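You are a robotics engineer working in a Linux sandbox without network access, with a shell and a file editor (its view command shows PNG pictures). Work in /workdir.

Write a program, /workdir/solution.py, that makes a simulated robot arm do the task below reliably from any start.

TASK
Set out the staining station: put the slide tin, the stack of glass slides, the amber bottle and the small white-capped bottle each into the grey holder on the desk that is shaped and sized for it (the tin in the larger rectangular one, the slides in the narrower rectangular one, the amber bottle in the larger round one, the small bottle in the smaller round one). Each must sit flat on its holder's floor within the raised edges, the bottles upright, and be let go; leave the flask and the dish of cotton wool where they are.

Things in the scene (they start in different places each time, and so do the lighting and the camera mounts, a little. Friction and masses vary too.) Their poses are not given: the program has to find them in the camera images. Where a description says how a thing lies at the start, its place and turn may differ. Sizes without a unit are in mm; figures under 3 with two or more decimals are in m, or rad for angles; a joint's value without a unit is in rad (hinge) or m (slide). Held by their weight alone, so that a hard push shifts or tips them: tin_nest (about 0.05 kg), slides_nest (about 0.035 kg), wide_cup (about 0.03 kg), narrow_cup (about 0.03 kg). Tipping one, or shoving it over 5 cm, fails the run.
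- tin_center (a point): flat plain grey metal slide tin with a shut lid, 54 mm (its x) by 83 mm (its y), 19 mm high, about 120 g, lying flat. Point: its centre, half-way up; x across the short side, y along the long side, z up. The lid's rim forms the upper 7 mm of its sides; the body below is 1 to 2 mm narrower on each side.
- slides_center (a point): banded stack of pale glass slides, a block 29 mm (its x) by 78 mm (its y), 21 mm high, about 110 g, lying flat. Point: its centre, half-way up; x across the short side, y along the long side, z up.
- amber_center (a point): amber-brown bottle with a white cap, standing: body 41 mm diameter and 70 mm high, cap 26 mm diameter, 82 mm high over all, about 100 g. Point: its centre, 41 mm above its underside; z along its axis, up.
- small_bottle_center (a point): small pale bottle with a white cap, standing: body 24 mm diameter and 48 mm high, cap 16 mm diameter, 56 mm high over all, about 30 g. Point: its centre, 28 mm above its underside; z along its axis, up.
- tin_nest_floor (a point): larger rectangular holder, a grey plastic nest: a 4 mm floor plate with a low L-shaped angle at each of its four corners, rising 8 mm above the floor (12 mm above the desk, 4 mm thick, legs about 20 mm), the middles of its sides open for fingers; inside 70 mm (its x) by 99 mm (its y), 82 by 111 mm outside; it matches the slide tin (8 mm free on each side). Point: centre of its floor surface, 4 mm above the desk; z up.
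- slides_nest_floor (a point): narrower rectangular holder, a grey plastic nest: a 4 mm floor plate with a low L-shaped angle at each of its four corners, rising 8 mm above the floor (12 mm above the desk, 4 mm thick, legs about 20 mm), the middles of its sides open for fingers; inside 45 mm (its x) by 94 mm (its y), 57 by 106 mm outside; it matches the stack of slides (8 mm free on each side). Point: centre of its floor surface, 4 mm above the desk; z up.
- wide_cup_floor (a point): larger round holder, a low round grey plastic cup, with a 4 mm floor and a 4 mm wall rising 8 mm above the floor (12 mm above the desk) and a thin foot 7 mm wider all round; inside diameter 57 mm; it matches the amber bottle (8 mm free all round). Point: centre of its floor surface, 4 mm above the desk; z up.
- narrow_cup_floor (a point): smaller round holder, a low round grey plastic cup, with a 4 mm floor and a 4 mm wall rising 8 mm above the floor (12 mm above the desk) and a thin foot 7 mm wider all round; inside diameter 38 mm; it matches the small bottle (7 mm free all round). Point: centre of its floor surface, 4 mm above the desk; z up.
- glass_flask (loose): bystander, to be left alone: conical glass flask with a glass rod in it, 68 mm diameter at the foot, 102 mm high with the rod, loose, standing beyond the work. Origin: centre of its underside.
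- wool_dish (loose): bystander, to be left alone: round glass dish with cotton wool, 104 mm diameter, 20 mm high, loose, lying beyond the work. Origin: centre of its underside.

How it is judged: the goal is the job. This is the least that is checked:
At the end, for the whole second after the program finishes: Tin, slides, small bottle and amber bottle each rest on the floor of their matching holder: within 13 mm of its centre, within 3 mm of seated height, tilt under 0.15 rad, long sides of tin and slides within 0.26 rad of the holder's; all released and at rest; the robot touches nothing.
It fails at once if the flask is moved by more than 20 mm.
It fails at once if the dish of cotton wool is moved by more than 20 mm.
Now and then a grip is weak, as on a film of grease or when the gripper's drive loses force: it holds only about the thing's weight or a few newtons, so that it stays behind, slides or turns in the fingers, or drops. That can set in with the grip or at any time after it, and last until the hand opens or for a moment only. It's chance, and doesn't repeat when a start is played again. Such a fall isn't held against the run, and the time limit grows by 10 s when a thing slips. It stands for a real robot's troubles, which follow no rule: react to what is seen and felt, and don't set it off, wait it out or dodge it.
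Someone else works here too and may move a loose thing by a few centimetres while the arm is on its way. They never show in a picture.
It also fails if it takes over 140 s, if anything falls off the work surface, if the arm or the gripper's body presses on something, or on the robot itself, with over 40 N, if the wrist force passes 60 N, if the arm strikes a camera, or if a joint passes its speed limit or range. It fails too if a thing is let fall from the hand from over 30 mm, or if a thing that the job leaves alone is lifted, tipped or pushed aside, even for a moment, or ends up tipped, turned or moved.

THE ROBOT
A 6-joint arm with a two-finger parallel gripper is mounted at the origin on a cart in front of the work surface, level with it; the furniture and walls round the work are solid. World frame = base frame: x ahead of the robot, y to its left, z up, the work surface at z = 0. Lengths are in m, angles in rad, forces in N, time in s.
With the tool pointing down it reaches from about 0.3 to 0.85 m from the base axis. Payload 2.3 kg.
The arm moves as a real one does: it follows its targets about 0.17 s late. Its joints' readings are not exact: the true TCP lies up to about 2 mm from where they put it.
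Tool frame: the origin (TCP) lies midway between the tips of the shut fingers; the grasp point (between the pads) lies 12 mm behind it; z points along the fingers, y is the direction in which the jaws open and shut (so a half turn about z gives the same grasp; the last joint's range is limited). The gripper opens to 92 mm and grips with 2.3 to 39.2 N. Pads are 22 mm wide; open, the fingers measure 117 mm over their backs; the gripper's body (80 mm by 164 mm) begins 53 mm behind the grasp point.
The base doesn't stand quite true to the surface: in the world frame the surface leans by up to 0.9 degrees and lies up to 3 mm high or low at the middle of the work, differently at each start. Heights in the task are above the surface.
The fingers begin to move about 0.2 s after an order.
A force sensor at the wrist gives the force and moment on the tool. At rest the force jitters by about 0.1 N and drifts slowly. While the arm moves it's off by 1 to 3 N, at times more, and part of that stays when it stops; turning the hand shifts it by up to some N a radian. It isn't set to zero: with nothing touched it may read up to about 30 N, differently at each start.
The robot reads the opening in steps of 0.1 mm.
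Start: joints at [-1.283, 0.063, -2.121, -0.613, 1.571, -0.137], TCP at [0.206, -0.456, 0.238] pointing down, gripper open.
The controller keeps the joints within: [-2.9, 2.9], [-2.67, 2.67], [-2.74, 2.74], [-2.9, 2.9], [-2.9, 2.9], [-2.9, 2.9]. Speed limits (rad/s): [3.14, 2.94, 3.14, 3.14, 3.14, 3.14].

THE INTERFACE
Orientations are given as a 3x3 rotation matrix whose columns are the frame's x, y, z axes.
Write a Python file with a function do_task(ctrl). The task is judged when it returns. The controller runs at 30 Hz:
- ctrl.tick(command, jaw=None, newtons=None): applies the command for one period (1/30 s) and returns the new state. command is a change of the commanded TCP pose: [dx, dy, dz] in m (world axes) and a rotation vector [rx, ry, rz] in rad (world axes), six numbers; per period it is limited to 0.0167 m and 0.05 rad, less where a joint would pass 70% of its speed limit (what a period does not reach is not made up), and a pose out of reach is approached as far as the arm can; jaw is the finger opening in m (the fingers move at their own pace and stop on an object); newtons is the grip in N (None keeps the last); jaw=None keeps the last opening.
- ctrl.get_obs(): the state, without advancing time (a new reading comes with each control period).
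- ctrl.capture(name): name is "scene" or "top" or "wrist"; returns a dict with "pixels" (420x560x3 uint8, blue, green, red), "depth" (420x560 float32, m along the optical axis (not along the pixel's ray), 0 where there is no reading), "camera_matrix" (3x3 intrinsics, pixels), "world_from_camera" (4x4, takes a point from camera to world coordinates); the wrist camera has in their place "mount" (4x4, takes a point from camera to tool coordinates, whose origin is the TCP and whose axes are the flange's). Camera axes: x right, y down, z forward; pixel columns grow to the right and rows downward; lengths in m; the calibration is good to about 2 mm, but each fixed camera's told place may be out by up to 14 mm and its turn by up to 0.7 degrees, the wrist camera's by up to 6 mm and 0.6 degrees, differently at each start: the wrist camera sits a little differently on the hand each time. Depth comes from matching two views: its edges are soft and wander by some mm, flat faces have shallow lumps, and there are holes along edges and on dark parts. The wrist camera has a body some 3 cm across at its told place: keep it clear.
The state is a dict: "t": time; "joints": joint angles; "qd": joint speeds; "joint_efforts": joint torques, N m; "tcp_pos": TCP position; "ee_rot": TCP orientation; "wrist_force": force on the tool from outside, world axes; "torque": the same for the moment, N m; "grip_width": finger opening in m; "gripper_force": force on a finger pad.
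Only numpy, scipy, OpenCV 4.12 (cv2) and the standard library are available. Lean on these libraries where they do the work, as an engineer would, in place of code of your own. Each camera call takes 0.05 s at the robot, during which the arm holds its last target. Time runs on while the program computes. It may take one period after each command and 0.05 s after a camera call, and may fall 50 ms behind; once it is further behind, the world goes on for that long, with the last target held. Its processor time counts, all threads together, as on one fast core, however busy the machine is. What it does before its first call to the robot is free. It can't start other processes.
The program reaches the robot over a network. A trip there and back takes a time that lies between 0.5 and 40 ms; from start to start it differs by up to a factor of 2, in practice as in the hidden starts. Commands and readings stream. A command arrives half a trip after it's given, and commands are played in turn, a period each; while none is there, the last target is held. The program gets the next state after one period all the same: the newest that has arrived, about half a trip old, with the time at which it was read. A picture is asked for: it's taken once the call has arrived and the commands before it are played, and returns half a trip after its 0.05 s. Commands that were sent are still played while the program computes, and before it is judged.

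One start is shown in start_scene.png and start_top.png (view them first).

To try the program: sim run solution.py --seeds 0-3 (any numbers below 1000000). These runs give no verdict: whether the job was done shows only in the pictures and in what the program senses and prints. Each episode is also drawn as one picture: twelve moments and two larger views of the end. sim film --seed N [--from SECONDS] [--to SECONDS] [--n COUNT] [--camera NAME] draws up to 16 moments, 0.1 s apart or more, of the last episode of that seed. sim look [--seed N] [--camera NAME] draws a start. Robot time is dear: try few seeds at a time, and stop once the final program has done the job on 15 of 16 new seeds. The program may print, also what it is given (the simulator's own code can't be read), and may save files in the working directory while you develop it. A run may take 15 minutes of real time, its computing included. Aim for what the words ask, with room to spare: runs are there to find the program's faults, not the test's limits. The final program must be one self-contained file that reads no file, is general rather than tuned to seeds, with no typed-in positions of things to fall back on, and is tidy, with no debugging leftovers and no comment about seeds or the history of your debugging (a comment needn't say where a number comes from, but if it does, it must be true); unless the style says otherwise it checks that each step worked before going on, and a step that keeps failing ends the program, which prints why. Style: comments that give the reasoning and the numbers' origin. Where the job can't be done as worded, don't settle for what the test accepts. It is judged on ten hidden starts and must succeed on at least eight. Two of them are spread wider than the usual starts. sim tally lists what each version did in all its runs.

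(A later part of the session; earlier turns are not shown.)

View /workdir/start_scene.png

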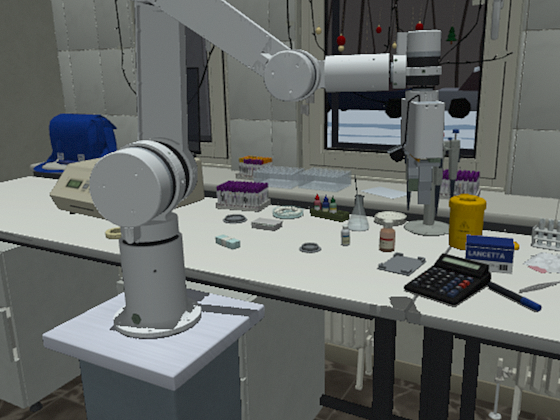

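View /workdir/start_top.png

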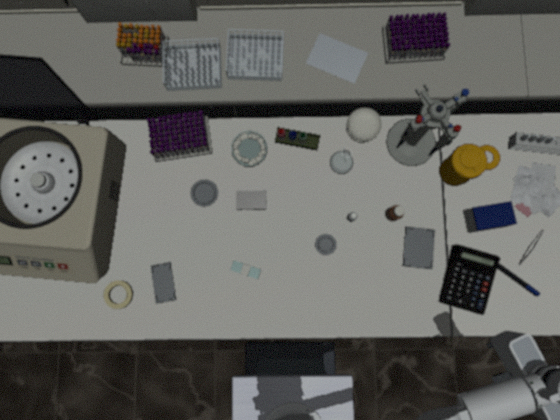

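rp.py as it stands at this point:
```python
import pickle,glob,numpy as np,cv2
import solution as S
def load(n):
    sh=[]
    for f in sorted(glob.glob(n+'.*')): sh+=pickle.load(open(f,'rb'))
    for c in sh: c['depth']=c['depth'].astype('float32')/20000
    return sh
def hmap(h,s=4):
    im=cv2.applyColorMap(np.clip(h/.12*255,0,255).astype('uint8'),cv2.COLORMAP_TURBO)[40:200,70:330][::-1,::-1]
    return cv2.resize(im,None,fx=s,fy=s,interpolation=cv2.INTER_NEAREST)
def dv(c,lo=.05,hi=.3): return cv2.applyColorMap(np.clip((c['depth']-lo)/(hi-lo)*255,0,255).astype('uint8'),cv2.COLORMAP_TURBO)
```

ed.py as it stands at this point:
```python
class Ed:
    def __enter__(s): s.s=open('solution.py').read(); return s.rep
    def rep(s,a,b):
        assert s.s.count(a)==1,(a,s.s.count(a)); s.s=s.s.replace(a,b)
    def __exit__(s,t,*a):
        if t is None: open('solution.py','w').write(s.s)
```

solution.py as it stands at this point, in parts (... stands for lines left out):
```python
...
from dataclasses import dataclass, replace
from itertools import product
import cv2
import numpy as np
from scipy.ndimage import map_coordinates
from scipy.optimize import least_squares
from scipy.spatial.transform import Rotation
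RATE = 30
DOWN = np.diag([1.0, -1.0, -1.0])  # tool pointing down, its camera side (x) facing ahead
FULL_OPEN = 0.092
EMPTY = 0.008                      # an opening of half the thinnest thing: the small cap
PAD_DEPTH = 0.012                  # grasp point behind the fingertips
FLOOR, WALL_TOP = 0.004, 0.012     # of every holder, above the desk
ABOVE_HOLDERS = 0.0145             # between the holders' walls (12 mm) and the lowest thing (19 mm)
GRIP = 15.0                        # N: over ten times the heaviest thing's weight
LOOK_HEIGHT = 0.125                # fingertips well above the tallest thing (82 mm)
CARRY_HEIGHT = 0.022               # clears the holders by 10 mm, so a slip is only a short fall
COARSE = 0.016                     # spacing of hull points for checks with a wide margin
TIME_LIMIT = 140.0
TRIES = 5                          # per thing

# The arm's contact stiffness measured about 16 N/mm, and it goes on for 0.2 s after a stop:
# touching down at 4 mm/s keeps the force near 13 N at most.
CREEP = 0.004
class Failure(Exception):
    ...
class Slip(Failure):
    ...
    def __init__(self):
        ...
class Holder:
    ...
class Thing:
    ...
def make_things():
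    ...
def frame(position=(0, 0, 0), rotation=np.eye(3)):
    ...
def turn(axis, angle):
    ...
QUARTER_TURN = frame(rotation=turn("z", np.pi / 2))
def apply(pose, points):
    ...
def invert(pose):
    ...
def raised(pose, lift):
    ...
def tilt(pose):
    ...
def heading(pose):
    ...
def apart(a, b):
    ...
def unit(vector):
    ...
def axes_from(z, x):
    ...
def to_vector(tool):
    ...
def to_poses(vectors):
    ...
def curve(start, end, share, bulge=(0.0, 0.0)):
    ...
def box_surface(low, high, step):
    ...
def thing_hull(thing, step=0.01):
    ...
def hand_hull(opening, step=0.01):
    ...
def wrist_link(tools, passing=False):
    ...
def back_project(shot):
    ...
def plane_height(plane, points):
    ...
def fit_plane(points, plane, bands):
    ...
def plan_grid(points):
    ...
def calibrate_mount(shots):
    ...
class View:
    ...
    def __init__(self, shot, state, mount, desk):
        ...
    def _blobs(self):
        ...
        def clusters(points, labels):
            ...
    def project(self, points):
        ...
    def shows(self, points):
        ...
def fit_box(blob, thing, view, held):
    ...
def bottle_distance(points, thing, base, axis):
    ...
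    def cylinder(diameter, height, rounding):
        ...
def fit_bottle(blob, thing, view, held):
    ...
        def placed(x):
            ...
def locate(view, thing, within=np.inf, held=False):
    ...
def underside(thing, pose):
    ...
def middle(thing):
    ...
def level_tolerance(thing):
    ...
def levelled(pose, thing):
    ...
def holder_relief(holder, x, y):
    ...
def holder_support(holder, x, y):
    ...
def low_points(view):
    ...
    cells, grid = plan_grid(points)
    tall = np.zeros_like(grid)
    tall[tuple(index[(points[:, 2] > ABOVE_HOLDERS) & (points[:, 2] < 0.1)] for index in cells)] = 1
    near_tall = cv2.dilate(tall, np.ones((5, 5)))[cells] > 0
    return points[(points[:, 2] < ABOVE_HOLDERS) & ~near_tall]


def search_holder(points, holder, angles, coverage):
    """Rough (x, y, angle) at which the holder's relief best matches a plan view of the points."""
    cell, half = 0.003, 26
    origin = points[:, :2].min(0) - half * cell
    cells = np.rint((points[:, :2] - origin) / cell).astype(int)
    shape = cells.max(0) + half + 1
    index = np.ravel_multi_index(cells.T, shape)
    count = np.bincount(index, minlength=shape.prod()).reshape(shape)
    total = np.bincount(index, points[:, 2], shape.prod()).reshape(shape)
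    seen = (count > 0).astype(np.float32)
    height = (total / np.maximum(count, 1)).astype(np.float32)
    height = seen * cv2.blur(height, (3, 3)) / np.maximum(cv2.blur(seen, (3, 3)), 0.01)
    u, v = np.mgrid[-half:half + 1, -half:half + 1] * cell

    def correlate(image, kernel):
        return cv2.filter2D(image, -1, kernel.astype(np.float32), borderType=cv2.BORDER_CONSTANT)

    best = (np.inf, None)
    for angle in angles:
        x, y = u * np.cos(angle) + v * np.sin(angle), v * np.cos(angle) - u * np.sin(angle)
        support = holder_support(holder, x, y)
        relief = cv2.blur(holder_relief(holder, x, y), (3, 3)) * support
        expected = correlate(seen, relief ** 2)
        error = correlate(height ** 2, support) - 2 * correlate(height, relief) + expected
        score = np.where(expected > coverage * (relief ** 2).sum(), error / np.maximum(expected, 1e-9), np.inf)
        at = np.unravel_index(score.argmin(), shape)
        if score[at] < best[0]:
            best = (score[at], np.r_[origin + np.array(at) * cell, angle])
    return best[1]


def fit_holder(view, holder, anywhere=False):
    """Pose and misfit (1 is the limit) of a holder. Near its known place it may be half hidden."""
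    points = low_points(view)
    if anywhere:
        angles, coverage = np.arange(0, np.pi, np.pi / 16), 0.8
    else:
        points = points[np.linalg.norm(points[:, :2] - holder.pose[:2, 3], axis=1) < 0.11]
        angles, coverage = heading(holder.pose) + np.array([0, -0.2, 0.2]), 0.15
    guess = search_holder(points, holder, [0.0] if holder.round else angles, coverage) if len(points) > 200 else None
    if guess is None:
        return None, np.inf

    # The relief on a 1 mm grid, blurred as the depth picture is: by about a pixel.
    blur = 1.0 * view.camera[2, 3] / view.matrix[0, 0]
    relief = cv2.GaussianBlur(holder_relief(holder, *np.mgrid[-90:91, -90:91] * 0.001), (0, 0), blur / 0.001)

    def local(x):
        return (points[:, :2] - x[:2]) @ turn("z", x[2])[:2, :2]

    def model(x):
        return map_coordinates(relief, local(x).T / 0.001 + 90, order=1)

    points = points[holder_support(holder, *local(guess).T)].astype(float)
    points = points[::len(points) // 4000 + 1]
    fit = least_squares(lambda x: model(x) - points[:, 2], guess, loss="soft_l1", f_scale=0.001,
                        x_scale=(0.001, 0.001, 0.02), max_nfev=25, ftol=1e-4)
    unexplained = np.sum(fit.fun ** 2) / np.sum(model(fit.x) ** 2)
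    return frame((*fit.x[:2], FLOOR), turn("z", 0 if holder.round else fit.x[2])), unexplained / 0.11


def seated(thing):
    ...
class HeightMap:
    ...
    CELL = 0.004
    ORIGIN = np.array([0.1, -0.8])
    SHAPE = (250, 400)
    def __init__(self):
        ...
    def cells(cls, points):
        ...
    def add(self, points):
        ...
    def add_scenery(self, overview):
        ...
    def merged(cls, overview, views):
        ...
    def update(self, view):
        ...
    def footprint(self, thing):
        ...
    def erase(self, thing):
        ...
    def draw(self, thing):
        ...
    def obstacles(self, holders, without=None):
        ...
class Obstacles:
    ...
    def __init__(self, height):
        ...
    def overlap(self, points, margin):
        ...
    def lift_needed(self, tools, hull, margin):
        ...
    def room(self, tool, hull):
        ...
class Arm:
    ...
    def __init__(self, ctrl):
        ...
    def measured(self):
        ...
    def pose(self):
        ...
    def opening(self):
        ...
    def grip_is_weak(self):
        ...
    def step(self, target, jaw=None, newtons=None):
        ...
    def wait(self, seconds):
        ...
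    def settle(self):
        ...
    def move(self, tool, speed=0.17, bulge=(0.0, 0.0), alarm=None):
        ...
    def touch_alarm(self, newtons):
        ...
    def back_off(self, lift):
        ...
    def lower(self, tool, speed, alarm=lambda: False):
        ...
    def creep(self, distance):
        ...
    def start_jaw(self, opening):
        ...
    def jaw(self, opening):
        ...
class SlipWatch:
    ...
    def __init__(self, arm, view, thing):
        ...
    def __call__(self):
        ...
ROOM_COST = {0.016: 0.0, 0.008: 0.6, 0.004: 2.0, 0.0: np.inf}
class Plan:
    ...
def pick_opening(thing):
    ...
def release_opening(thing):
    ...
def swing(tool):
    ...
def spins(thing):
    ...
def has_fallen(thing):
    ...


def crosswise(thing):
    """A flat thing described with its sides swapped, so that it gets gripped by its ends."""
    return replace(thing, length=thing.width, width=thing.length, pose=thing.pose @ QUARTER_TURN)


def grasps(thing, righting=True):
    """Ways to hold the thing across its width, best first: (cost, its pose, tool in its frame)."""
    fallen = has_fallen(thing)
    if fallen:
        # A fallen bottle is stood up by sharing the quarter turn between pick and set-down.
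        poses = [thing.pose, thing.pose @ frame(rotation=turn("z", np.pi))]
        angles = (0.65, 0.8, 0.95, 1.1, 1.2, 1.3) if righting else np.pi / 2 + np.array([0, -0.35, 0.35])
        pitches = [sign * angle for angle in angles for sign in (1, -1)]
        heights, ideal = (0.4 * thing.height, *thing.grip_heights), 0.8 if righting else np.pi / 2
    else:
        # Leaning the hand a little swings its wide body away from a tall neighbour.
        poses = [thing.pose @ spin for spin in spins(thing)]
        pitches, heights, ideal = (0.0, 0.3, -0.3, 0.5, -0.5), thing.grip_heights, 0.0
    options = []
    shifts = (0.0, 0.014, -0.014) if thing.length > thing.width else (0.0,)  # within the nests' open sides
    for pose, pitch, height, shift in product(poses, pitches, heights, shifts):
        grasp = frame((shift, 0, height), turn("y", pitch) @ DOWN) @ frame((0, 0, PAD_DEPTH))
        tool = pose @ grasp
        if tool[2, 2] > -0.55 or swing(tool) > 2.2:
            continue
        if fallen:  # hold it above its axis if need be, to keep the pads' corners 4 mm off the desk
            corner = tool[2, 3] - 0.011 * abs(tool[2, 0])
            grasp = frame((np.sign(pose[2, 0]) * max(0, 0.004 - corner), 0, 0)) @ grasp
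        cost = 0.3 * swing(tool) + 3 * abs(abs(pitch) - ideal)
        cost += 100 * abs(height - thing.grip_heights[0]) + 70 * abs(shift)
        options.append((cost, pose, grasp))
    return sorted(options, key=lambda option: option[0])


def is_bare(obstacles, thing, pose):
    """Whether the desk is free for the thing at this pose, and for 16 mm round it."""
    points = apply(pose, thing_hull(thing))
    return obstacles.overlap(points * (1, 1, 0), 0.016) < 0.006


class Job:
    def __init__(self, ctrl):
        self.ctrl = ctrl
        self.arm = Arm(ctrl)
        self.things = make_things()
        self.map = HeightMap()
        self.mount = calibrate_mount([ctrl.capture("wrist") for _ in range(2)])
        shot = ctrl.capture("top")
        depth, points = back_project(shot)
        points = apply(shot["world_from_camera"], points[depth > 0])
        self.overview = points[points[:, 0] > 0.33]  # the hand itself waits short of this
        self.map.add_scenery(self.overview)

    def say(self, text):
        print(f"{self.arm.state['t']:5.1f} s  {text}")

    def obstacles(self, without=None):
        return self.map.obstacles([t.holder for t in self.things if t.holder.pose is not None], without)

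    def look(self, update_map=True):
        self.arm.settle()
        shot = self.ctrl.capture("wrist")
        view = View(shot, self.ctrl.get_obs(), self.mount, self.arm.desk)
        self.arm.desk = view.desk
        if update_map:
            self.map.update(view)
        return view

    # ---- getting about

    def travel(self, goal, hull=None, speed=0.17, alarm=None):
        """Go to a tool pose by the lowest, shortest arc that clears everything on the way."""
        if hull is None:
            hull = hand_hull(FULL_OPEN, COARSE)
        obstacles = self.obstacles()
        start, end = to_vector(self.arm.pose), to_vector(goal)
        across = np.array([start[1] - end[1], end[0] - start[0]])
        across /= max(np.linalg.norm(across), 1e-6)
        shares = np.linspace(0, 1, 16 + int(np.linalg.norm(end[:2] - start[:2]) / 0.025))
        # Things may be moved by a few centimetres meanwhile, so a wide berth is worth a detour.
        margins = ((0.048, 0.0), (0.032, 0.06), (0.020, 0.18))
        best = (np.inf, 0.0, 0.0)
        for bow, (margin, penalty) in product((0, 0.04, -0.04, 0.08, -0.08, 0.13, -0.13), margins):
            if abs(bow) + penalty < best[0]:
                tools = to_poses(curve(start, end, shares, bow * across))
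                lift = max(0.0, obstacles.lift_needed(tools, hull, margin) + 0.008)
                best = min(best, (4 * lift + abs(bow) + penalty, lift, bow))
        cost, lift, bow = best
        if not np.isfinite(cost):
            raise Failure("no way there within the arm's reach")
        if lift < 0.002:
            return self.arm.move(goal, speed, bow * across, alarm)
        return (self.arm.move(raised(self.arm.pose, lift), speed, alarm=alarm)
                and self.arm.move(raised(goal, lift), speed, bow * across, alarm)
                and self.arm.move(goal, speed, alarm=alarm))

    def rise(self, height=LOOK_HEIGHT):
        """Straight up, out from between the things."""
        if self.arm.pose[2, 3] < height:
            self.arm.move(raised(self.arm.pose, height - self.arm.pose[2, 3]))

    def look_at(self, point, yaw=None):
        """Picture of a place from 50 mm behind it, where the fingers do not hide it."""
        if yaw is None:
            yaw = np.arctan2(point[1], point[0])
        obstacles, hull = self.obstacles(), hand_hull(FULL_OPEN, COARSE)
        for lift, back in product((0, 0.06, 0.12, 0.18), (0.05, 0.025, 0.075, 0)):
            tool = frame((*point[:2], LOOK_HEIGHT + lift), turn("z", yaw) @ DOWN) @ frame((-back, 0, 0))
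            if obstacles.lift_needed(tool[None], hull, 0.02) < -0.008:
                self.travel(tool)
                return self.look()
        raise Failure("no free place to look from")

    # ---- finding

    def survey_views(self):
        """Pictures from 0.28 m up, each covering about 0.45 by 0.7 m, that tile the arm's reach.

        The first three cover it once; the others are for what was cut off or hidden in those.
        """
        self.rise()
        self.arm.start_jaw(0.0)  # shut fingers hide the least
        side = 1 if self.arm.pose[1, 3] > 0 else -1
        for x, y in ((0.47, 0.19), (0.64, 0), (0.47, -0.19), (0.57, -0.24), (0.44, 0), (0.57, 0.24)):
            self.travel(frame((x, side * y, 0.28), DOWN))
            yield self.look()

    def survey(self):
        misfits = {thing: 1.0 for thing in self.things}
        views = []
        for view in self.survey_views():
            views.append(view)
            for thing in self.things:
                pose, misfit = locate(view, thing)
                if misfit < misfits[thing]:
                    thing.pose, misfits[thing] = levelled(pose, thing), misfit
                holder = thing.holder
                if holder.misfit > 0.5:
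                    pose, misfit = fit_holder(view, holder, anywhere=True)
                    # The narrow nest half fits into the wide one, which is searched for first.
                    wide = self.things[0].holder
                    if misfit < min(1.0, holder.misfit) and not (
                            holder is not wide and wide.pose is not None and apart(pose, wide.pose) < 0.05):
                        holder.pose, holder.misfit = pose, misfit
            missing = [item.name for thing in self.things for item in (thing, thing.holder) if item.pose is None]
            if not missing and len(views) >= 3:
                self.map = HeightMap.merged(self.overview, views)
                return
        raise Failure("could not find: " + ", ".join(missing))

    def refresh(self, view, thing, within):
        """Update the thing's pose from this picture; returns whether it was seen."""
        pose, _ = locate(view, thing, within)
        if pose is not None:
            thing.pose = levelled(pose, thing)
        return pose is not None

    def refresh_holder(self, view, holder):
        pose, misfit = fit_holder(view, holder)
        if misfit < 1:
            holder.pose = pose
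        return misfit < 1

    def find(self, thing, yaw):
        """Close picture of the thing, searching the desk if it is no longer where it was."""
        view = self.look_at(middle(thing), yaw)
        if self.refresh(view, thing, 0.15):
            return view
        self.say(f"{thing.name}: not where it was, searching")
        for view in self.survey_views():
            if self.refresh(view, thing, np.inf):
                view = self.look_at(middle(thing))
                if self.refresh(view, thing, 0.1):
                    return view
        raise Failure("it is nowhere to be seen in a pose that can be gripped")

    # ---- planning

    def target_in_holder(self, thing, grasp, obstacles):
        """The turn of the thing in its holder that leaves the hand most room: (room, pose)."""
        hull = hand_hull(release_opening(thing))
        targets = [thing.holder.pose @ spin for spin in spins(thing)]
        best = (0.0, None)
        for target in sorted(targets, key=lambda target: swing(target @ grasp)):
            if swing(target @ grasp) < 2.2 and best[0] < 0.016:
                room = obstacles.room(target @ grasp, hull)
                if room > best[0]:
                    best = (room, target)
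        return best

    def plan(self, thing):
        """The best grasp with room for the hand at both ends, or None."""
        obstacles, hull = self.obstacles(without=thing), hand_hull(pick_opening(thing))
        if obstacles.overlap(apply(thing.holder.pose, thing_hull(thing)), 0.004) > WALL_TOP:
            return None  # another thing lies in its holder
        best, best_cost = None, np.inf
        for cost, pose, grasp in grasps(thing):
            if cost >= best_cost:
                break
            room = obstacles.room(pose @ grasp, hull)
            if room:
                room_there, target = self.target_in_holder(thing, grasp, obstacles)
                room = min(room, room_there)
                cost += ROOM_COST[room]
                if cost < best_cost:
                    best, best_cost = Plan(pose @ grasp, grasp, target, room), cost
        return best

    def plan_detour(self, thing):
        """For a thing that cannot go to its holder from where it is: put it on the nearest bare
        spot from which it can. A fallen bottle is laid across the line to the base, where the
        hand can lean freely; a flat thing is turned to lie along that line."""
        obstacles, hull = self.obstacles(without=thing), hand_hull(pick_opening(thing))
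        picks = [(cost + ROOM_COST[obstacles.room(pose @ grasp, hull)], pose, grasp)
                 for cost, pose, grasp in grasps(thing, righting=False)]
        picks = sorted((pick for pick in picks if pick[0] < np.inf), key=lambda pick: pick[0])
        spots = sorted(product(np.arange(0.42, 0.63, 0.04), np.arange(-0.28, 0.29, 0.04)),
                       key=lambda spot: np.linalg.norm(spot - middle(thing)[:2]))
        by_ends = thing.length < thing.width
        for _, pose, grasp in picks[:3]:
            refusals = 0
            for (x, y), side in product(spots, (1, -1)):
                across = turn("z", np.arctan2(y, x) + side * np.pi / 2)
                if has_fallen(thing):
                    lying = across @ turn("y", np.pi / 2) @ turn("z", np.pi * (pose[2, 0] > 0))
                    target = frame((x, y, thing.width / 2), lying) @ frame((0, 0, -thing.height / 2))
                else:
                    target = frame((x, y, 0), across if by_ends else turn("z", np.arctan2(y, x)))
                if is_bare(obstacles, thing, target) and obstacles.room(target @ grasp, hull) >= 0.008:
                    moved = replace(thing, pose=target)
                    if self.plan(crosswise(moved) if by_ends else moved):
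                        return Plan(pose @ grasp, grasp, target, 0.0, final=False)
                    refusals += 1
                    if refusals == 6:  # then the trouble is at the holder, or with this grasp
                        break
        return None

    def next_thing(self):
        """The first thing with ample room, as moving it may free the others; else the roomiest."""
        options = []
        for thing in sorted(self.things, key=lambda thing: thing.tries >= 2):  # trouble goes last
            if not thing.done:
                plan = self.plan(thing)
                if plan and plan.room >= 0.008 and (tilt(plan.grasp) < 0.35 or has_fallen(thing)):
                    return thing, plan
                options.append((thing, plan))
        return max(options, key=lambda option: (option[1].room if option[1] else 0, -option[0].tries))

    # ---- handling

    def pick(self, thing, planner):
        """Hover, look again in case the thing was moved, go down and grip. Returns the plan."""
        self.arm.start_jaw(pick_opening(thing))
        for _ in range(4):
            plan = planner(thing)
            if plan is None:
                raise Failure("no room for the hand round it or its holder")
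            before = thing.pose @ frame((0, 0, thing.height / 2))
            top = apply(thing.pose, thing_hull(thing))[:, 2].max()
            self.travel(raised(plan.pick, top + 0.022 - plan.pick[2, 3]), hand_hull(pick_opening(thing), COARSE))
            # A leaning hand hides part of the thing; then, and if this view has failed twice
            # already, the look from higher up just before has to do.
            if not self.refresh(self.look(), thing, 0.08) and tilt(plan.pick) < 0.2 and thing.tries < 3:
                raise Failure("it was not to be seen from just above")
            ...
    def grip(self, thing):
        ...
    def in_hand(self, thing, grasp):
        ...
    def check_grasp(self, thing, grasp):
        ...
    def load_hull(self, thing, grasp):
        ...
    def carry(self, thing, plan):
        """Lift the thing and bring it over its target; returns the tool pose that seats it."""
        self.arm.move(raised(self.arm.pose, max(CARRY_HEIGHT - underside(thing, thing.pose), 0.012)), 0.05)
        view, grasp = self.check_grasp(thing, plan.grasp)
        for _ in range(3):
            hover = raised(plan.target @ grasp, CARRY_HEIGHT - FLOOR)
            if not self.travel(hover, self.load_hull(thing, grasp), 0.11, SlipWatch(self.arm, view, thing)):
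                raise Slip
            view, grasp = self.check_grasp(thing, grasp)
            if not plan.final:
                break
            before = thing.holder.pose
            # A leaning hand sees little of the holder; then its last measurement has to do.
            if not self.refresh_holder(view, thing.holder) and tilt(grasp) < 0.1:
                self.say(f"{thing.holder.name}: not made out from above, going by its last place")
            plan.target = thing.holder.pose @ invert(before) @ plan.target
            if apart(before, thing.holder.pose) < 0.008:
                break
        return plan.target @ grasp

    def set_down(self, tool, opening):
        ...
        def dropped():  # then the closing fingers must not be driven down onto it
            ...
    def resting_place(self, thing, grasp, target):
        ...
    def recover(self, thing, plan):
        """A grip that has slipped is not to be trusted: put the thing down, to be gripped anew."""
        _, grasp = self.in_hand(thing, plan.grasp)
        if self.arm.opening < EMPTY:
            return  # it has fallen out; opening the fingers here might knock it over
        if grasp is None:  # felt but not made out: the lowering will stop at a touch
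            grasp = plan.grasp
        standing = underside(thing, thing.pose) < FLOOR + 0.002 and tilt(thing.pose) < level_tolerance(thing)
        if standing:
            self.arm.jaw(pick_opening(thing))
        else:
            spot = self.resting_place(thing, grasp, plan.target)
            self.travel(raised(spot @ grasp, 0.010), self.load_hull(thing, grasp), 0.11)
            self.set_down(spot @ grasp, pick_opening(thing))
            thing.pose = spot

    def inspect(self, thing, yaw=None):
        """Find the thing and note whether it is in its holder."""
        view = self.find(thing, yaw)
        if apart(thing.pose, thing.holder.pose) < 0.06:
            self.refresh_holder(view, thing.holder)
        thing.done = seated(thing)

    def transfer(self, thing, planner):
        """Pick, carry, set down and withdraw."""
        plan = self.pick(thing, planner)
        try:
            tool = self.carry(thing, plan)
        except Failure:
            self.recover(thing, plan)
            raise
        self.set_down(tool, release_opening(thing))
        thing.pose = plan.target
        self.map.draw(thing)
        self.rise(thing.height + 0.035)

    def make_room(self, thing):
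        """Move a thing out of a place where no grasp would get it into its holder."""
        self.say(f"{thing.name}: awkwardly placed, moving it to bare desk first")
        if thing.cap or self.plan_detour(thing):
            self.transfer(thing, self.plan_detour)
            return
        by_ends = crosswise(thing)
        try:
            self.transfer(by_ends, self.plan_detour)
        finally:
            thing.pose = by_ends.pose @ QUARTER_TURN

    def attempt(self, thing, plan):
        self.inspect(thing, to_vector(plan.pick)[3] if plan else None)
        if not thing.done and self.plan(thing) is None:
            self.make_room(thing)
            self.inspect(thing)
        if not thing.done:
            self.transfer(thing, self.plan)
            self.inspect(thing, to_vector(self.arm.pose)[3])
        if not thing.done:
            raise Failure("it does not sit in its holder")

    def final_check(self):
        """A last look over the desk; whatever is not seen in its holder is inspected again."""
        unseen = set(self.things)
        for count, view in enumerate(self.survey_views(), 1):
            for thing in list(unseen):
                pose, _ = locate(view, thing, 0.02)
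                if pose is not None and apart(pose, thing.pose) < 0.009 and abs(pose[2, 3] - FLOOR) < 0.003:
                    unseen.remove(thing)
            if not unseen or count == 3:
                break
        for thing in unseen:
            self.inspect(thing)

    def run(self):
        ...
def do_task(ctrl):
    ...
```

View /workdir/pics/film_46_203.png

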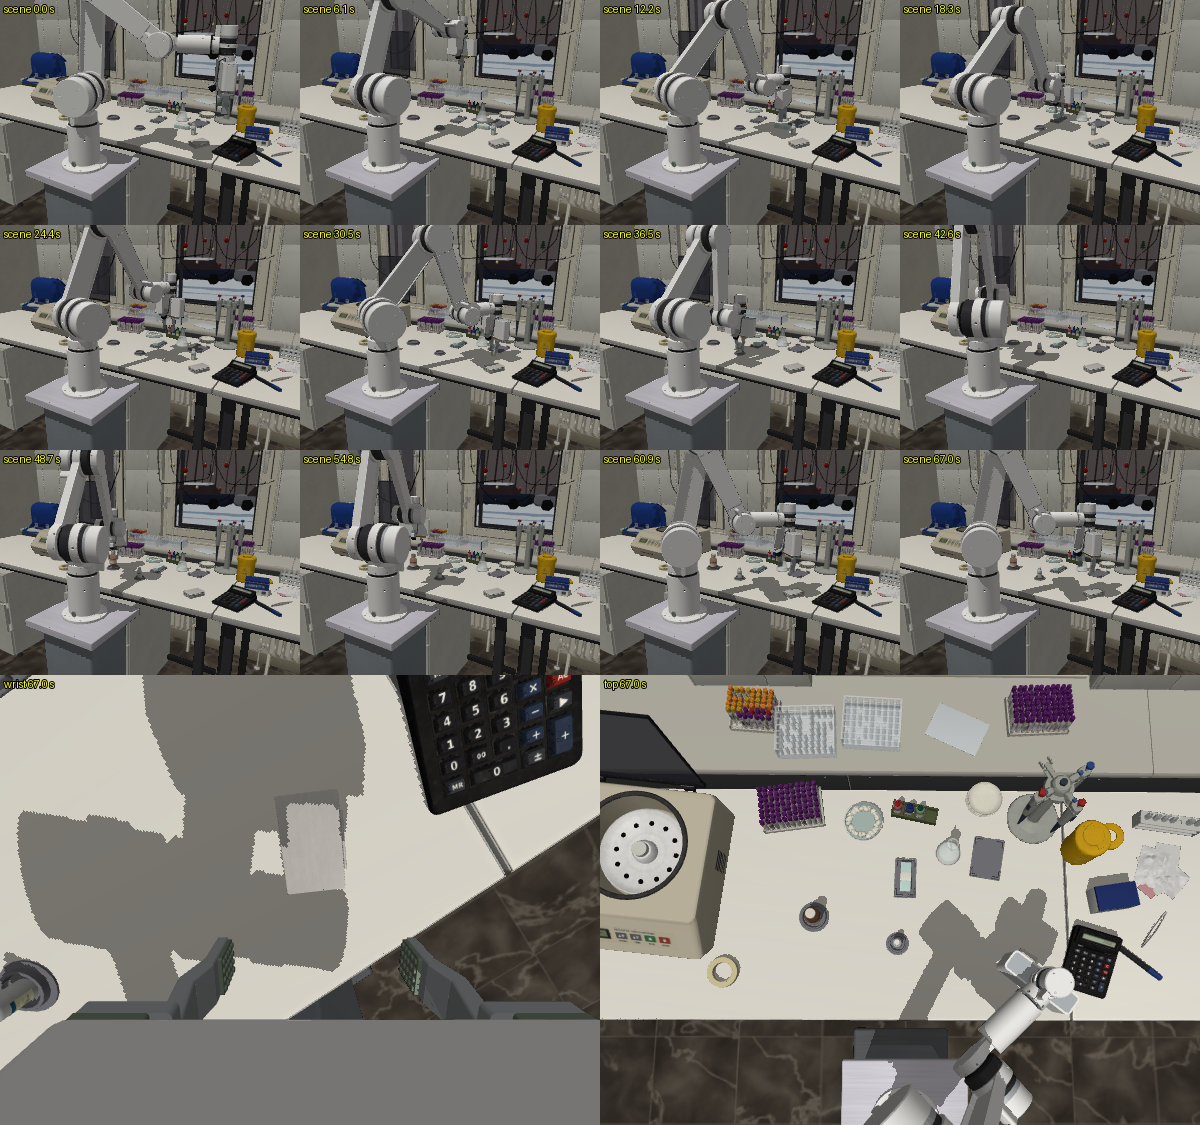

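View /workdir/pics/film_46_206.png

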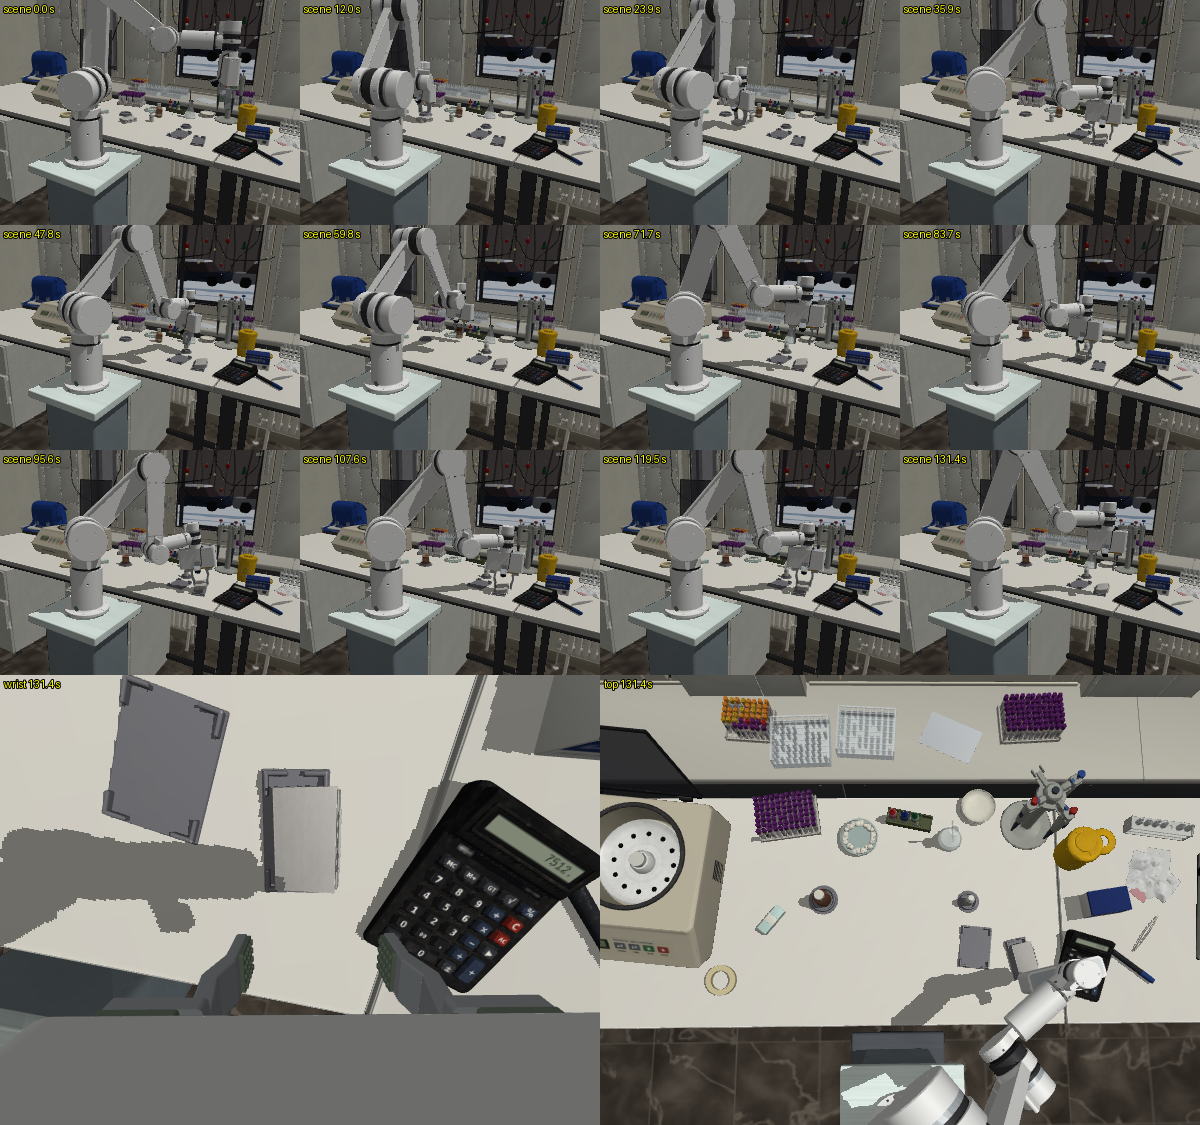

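```bash
cd /workdir; rm data/s_*; cat solution.py devtail.py inj3.py > dev.py; for s in 203 206 204; do sim run dev.py --seeds $s | grep -v -e peaks -e drawn; ls -t data/s_* | head -1; done
cat > b.py <<'E'
from rp import *
np.set_printoptions(suppress=True,precision=3)
n=sorted(glob.glob('data/r_*.pkl'))[1];sh=load(n);mount=S.calibrate_mount(sh[:2]);ims=[]
for c in sh[3:-1]:
    v=S.View(c,c['obs'],mount,np.zeros(3));ims.append(dv(c,.38,.55))
    print([(t.holder.name,)+(lambda p,m:(p[:2,3],round(float(m),2)))(*S.fit_holder(v,t.holder,True)) for t in S.make_things()])
cv2.imwrite('f.png',np.hstack(ims))
E
python3 b.py
```

View /workdir/f.png

```text
seed 203: ran (13.02 s, 0.96 s of it while the program computed)
  printed:
     11.4 s     see tin True [ 384.1 -300.6    0.3] d=[-9.9 17.9  0. ] tilt=0.00
    tin None
    slides (0.016, array([ 0.56, -0.16,  0.01, -1.48,  0.  ,  0.  ]), array([ 0.62,  0.  ,  0.01, -0.04,  0.  ,  0.  ]))
    small bottle (0.016, array([ 0.51, -0.25,  0.02, -0.52,  0.  ,  0.  ]), array([0.44, 0.02, 0.02, 0.  , 0.  , 0.  ]))
    amber bottle (0.016, array([0.36, 0.26, 0.03, 0.52, 0.  , 0.  ]), array([0.51, 0.24, 0.04, 0.52, 0.  , 0.  ]))
    data/r_179922534120.pkl
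1 run
data/s_394_-318.pkl
seed 206: ran (11.42 s, 0.65 s of it while the program computed)
  printed:
      9.9 s     see tin True [474.8 146.4   0.3] d=[-6.4 20.6  0.1] tilt=0.00
    tin (0.016, array([ 0.47,  0.15,  0.01, -0.41,  0.  ,  0.  ]), array([ 0.45, -0.2 ,  0.01, -0.1 ,  0.  ,  0.  ]))
    slides (0.016, array([ 0.52,  0.34,  0.01, -0.69,  0.  ,  0.  ]), array([ 0.41, -0.31,  0.01,  0.22,  0.  ,  0.  ]))
    small bottle (0.016, array([ 0.55,  0.02,  0.02, -0.  ,  0.  ,  0.  ]), array([ 0.57, -0.18,  0.02, -0.52,  0.  ,  0.  ]))
    amber bottle (0.016, array([ 0.65,  0.02,  0.03, -0.  ,  0.  ,  0.  ]), array([0.58, 0.21, 0.04, 0.52, 0.  , 0.  ]))
    data/r_179922535677.pkl
1 run
data/s_481_125.pkl
seed 204: ran (12.1 s, 1.07 s of it while the program computed)
  printed:
     10.6 s     see tin True [633.9 -63.    0.3] d=[2.  0.3 0.1] tilt=0.00
    tin (0.016, array([ 0.64, -0.06,  0.01, -0.58, -0.3 ,  0.  ]), array([ 0.56,  0.08,  0.01, -0.17, -0.3 , -0.  ]))
    slides (0.016, array([ 0.68,  0.23,  0.02,  1.38, -0.5 ,  0.  ]), array([ 0.56,  0.31,  0.02, -0.13, -0.5 , -0.  ]))
    small bottle (0.016, array([ 0.55, -0.26,  0.02, -0.52,  0.  ,  0.  ]), array([ 0.43, -0.32,  0.02, -0.52,  0.  ,  0.  ]))
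    amber bottle (0.016, array([ 0.41, -0.2 ,  0.03, -0.52,  0.  ,  0.  ]), array([0.57, 0.19, 0.04, 0.52, 0.  , 0.  ]))
    data/r_179922537394.pkl
1 run
data/s_631_-63.pkl
[('tin nest', array([ 0.448, -0.196]), 0.24), ('slides nest', array([ 0.411, -0.307]), 0.25), ('narrow cup', array([ 0.57 , -0.182]), 0.32), ('wide cup', array([ 0.453, -0.195]), 2.63)]
[('tin nest', array([ 0.449, -0.199]), 0.32), ('slides nest', array([ 0.45 , -0.211]), 1.24), ('narrow cup', array([ 0.572, -0.183]), 0.42), ('wide cup', array([0.577, 0.207]), 0.4)]
[('tin nest', array([ 0.45 , -0.198]), 0.39), ('slides nest', array([ 0.453, -0.185]), 1.6), ('narrow cup', array([ 0.482, -0.185]), 3.21), ('wide cup', array([0.579, 0.207]), 0.21)]
```

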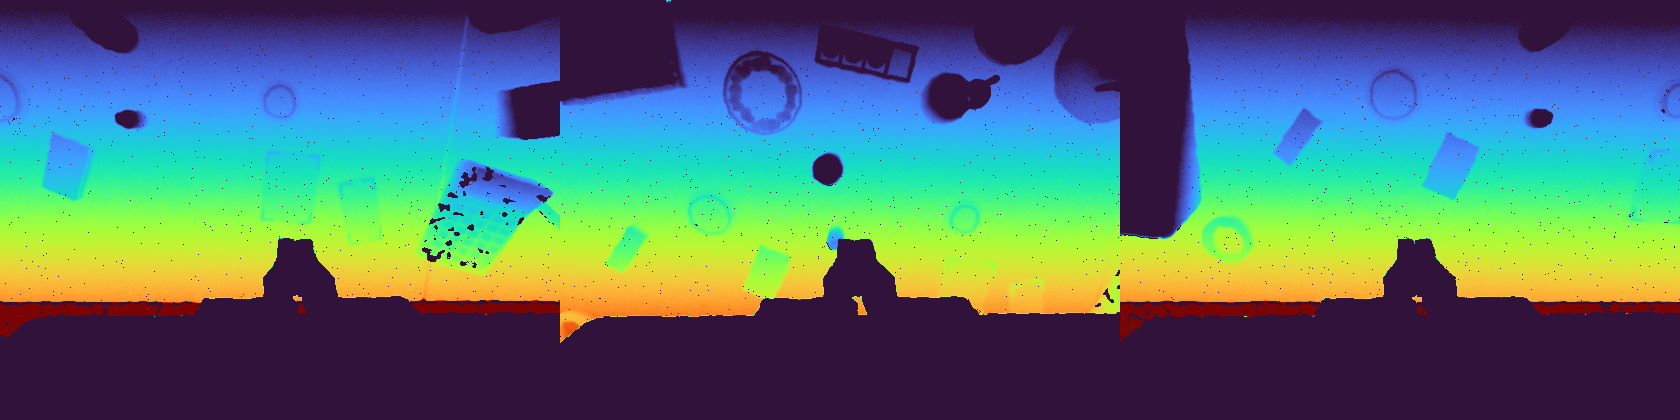

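```bash
cd /workdir; cp solution.py v2.py; python3 - <<'E'
from ed import Ed
with Ed() as rep:
    a=open('solution.py').read()
    rep('''def search_holder(points, holder, angles, coverage):
    """Rough (x, y, angle) at which the holder's relief best matches a plan view of the points."""
''','''def search_holder(points, holder, angles, coverage, within):
    """Rough (x, y, angle) at which the holder's relief best matches a plan view of the points,
    with at least the share `coverage` of it in sight."""
''')
    rep('''    u, v = np.mgrid[-half:half + 1, -half:half + 1] * cell
''','''    u, v = np.mgrid[-half:half + 1, -half:half + 1] * cell
    allowed = True
    if within < np.inf:
        allowed = np.linalg.norm(np.dstack(np.indices(shape)) * cell + origin - holder.pose[:2, 3], axis=2) < within
''')
    rep('''        score = np.where(expected > coverage * (relief ** 2).sum(), error / np.maximum(expected, 1e-9), np.inf)
''','''        valid = allowed & (expected > coverage * (relief ** 2).sum())
        score = np.where(valid, error / np.maximum(expected, 1e-9), np.inf)
''')
    i=a.index("def fit_holder(");j=a.index("    if guess is None:\n        return None, np.inf\n\n    # The relief")
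    rep(a[i:j],'''def fit_holder(view, holder, within=np.inf):
    """Pose and misfit (1 is the limit) of a holder within some distance of its last known place.

    All the nests' corners look alike, so the wider the search, the more of it must be in sight.
    """
    points = low_points(view)
    angles, coverage = np.arange(0, np.pi, np.pi / 16), 0.8
    if within < np.inf:
        points = points[np.linalg.norm(points[:, :2] - holder.pose[:2, 3], axis=1) < 0.085 + within]
        angles, coverage = (np.zeros(1), 0.15) if within < 0.01 else (np.arange(-3, 4) * 0.15, 0.55)
        angles = angles + heading(holder.pose)
    if len(points) < 200:
        return None, np.inf
    guess = search_holder(points, holder, [0.0] if holder.round else angles, coverage, within)
''')
    rep("fit_holder(view, holder, anywhere=True)","fit_holder(view, holder)")
    rep('''        pose, misfit = fit_holder(view, holder)
        if misfit < 1:
            holder.pose = pose
        return misfit < 1
''','''        """Measure the holder where it should be or, failing that, up to 5 cm from there."""
        for within in (0.008, 0.05):
            pose, misfit = fit_holder(view, holder, within)
            if misfit < 1 and apart(pose, holder.pose) < within + 0.002:
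                holder.pose = pose
                return True
        return False
''')
    rep('''            if not self.refresh_holder(view, thing.holder) and tilt(grasp) < 0.1:
                self.say(f"{thing.holder.name}: not made out from above, going by its last place")
            plan.target = thing.holder.pose @ invert(before) @ plan.target
            if apart(before, thing.holder.pose) < 0.008:
                break
        return plan.target @ grasp
''','''            seen = self.refresh_holder(view, thing.holder) or tilt(grasp) > 0.4
            if not seen:
                self.say(f"{thing.holder.name}: not made out from just above, looking from higher up")
                if not self.travel(raised(hover, 0.08), hull, CARRY_SPEED, SlipWatch(self.arm, view, thing)):
                    raise Slip
                view, grasp = self.check_grasp(thing, grasp)
                if not self.refresh_holder(view, thing.holder):
                    raise Failure("its holder is not where it was")
            plan.target = thing.holder.pose @ invert(before) @ plan.target
            if plan.room and not self.obstacles().room(plan.target @ grasp, hand_hull(thing.width)):
                raise Failure("there is no room for the hand at its holder after all")
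            if apart(before, thing.holder.pose) < 0.008:
                return plan.target @ grasp
        raise Failure("its holder keeps moving")
''')
    rep('''            if not plan.final:
                break
''','''            if not plan.final:
                return plan.target @ grasp
''')
    rep('''            # A leaning hand sees little''','''            # A hand that leans far sees little''')
    rep('''            hover = raised(plan.target @ grasp, CARRY_HEIGHT - FLOOR)
            if not self.travel(hover, self.load_hull(thing, grasp), 0.11, SlipWatch''','''            hover, hull = raised(plan.target @ grasp, CARRY_HEIGHT - FLOOR), self.load_hull(thing, grasp)
            if not self.travel(hover, hull, CARRY_SPEED, SlipWatch''')
    rep("self.load_hull(thing, grasp), 0.11)","self.load_hull(thing, grasp), CARRY_SPEED)")
    rep("COARSE = 0.016 ","CARRY_SPEED = 0.12                 # m/s, mean\nCOARSE = 0.016 ")
    # crosswise seating
    rep('''def grasps(thing, righting=True):''','''def forms(thing):
    """The thing as it is gripped by choice, then as it can be gripped at a pinch."""
    return [thing] if thing.cap else [thing, crosswise(thing)]


def seat(thing):
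    """The thing's pose in its holder, up to its spins."""
    return thing.holder.pose @ QUARTER_TURN if thing.length < thing.width else thing.holder.pose


def grasps(thing, righting=True):''')
    rep("[thing.holder.pose @ spin for spin in spins(thing)]","[seat(thing) @ spin for spin in spins(thing)]")
    rep("apply(thing.holder.pose, thing_hull(thing)), 0.004)","apply(seat(thing), thing_hull(thing)), 0.004)")
    rep("(0.0, 0.3, -0.3, 0.5, -0.5)","(0.0, 0.3, -0.3, 0.5, -0.5, 0.7, -0.7)")
    i=a.index("    def plan_detour(");j=a.index("    # ---- handling")
    rep(a[i:j],'''    def plan_detour(self, thing):
        """For a thing that cannot go to its holder from where it is: put it on the nearest bare
        spot from which it can. A fallen bottle is laid across the line to the base, where the
        hand can lean freely; anything else is turned along or across that line."""
        obstacles, hull = self.obstacles(without=thing), hand_hull(pick_opening(thing))
        picks = [(cost + ROOM_COST[obstacles.room(pose @ grasp, hull)], pose, grasp)
                 for cost, pose, grasp in grasps(thing, righting=False)]
        picks = sorted((pick for pick in picks if pick[0] < np.inf), key=lambda pick: pick[0])
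        spots = sorted(product(np.arange(0.42, 0.63, 0.04), np.arange(-0.28, 0.29, 0.04)),
                       key=lambda spot: np.linalg.norm(spot - middle(thing)[:2]))
        for _, pose, grasp in picks[:3]:
            refusals = 0
            for (x, y), quarters in product(spots, (1, -1) if has_fallen(thing) else (0, 1, -1)):
                facing = turn("z", np.arctan2(y, x) + quarters * np.pi / 2)
                target = frame((x, y, 0), facing)
                if has_fallen(thing):
                    lying = facing @ turn("y", np.pi / 2) @ turn("z", np.pi * (pose[2, 0] > 0))
                    target = frame((x, y, thing.width / 2), lying) @ frame((0, 0, -thing.height / 2))
                if is_bare(obstacles, thing, target) and obstacles.room(target @ grasp, hull) >= 0.016:
                    if any(self.plan(form) for form in forms(replace(thing, pose=target))):
                        return Plan(pose @ grasp, grasp, target, 0.0, final=False)
                    refusals += 1
                    if refusals == 6:  # then the trouble is at the holder, or with this grasp
                        break
        return None

    def would_block(self, thing, plan, other):
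        """Whether carrying out the plan would leave no grasp for the other thing."""
        before = self.map.height.copy()
        self.map.erase(thing)
        self.map.draw(replace(thing, pose=plan.target))
        blocked = self.plan(other) is None
        self.map.height = before
        return blocked

    def next_thing(self):
        """The first thing with an easy grasp, as moving it may free the others; else the roomiest."""
        awkward = []
        for thing in sorted(self.things, key=lambda thing: thing.tries >= 2):  # trouble goes last
            if thing.done:
                continue
            plan = self.plan(thing)
            if plan and plan.room >= 0.008 and (tilt(plan.grasp) < 0.35 or has_fallen(thing)):
                for other, its_plan in awkward:
                    if its_plan and self.would_block(thing, plan, other):
                        return other, its_plan
                return thing, plan
            awkward.append((thing, plan))
        return max(awkward, key=lambda option: (option[1].room if option[1] else 0, -option[0].tries))

''')
    i=a.index("    def transfer(");j=a.index("    def final_check(")
    rep(a[i:j],'''    def transfer(self, thing, planner):
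        """Pick, carry, set down and withdraw."""
        plan = self.pick(thing, planner)
        try:
            tool = self.carry(thing, plan)
        except Failure:
            self.recover(thing, plan)
            raise
        self.set_down(tool, release_opening(thing))
        thing.pose = plan.target
        self.map.draw(thing)
        self.rise(thing.height + 0.035)

    def advance(self, thing):
        """Take the thing to its holder or, if need be, to a better place to take it from.
        Returns whether it went to the holder."""
        for planner, form in product((self.plan, self.plan_detour), forms(thing)):
            if planner(form):
                break
        else:
            raise Failure("no room for the hand round it or its holder")
        direct = planner == self.plan
        if not direct:
            self.say(f"{thing.name}: awkwardly placed, moving it to bare desk first")
        try:
            self.transfer(form, planner)
        finally:
            if form is not thing:
                thing.pose = form.pose @ QUARTER_TURN
        return direct

    def attempt(self, thing, plan):
        self.inspect(thing, to_vector(plan.pick)[3] if plan else None)
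        for _ in range(2):
            if thing.done:
                return
            direct = self.advance(thing)
            self.inspect(thing, to_vector(self.arm.pose)[3] if direct else None)
            if direct:
                break
        if not thing.done:
            raise Failure("it does not sit in its holder")

''')
E
python3 -m pyflakes solution.py
cat > b.py <<'E'
from rp import *
import time
np.set_printoptions(suppress=True,precision=3)
j=S.Job.__new__(S.Job);j.things=S.make_things();j.map=S.HeightMap()
H,P=pickle.load(open('data/s_394_-318.pkl','rb'));j.map.height=H
for t,(a,b) in zip(j.things,P):t.pose=a;t.holder.pose=b
t=j.things[0]
for f in (j.plan,j.plan_detour):
  for th in S.forms(t):
    t0=time.time();p=f(th);print(p and (p.room,S.to_vector(p.pick),S.to_vector(p.target@p.grasp)),time.time()-t0)
cv2.imwrite('f.png',hmap(j.obstacles().height))
for o in j.things[1:]:j.map.erase(o)
rng=np.random.default_rng(1);keep=[o.holder.pose for o in j.things]
for k,name in ((0,'tin'),(1,'slides')):
    t=j.things[k];t.pose=j.things[0].pose if k==0 else S.frame((.45,-.15,0));res=[]
    for o in j.things:o.holder.pose=S.frame((.3,.6,.004))
    j.map.height[j.map.height<.0145]=0;ob=j.obstacles(without=t)
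    while len(res)<60:
        hp=S.frame((rng.uniform(.55,.72),rng.uniform(-.4,.42),.004),S.turn('z',rng.uniform(-.4,.4)))
        h=S.apply(hp,S.box_surface((-.055,-t.holder.width/2-.006,0),(.055,t.holder.width/2+.006,.001),.005))*(1,1,0)
        if ob.overlap(h,.012)>.006 or ob.overlap(h,.06)<.06: continue
        t.holder.pose=hp
        r=0
        for i,(f,th) in enumerate([(f,th) for f in (j.plan,j.plan_detour) for th in S.forms(t)]):
            if f(th): r=i+1;break
        res.append(r)
        if not r:print('no',hp[:2,3],S.heading(hp))
    print(name,np.bincount(res))
E
python3 b.py
```

View /workdir/f.png

```text
None 0.07766604423522949
(0.008, array([ 0.382, -0.304,  0.015, -2.118, -0.3  ,  0.   ]), array([ 0.673, -0.224,  0.019, -1.735, -0.3  ,  0.   ])) 0.0532994270324707
(0.0, array([ 0.384, -0.301,  0.006, -0.547,  0.   ,  0.   ]), array([ 0.42 , -0.24 ,  0.006, -0.519,  0.   ,  0.   ])) 0.3316996097564697
(0.0, array([ 0.384, -0.301,  0.006, -2.118,  0.   ,  0.   ]), array([ 0.42 , -0.24 ,  0.006,  1.052,  0.   ,  0.   ])) 0.444180965423584
no [0.66  0.376] -0.12049251290232349
tin [ 1 54  5]
no [ 0.71  -0.209] -0.0774195852311844
no [ 0.713 -0.212] 0.05421918683191168
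slides [ 2 52  6]
```

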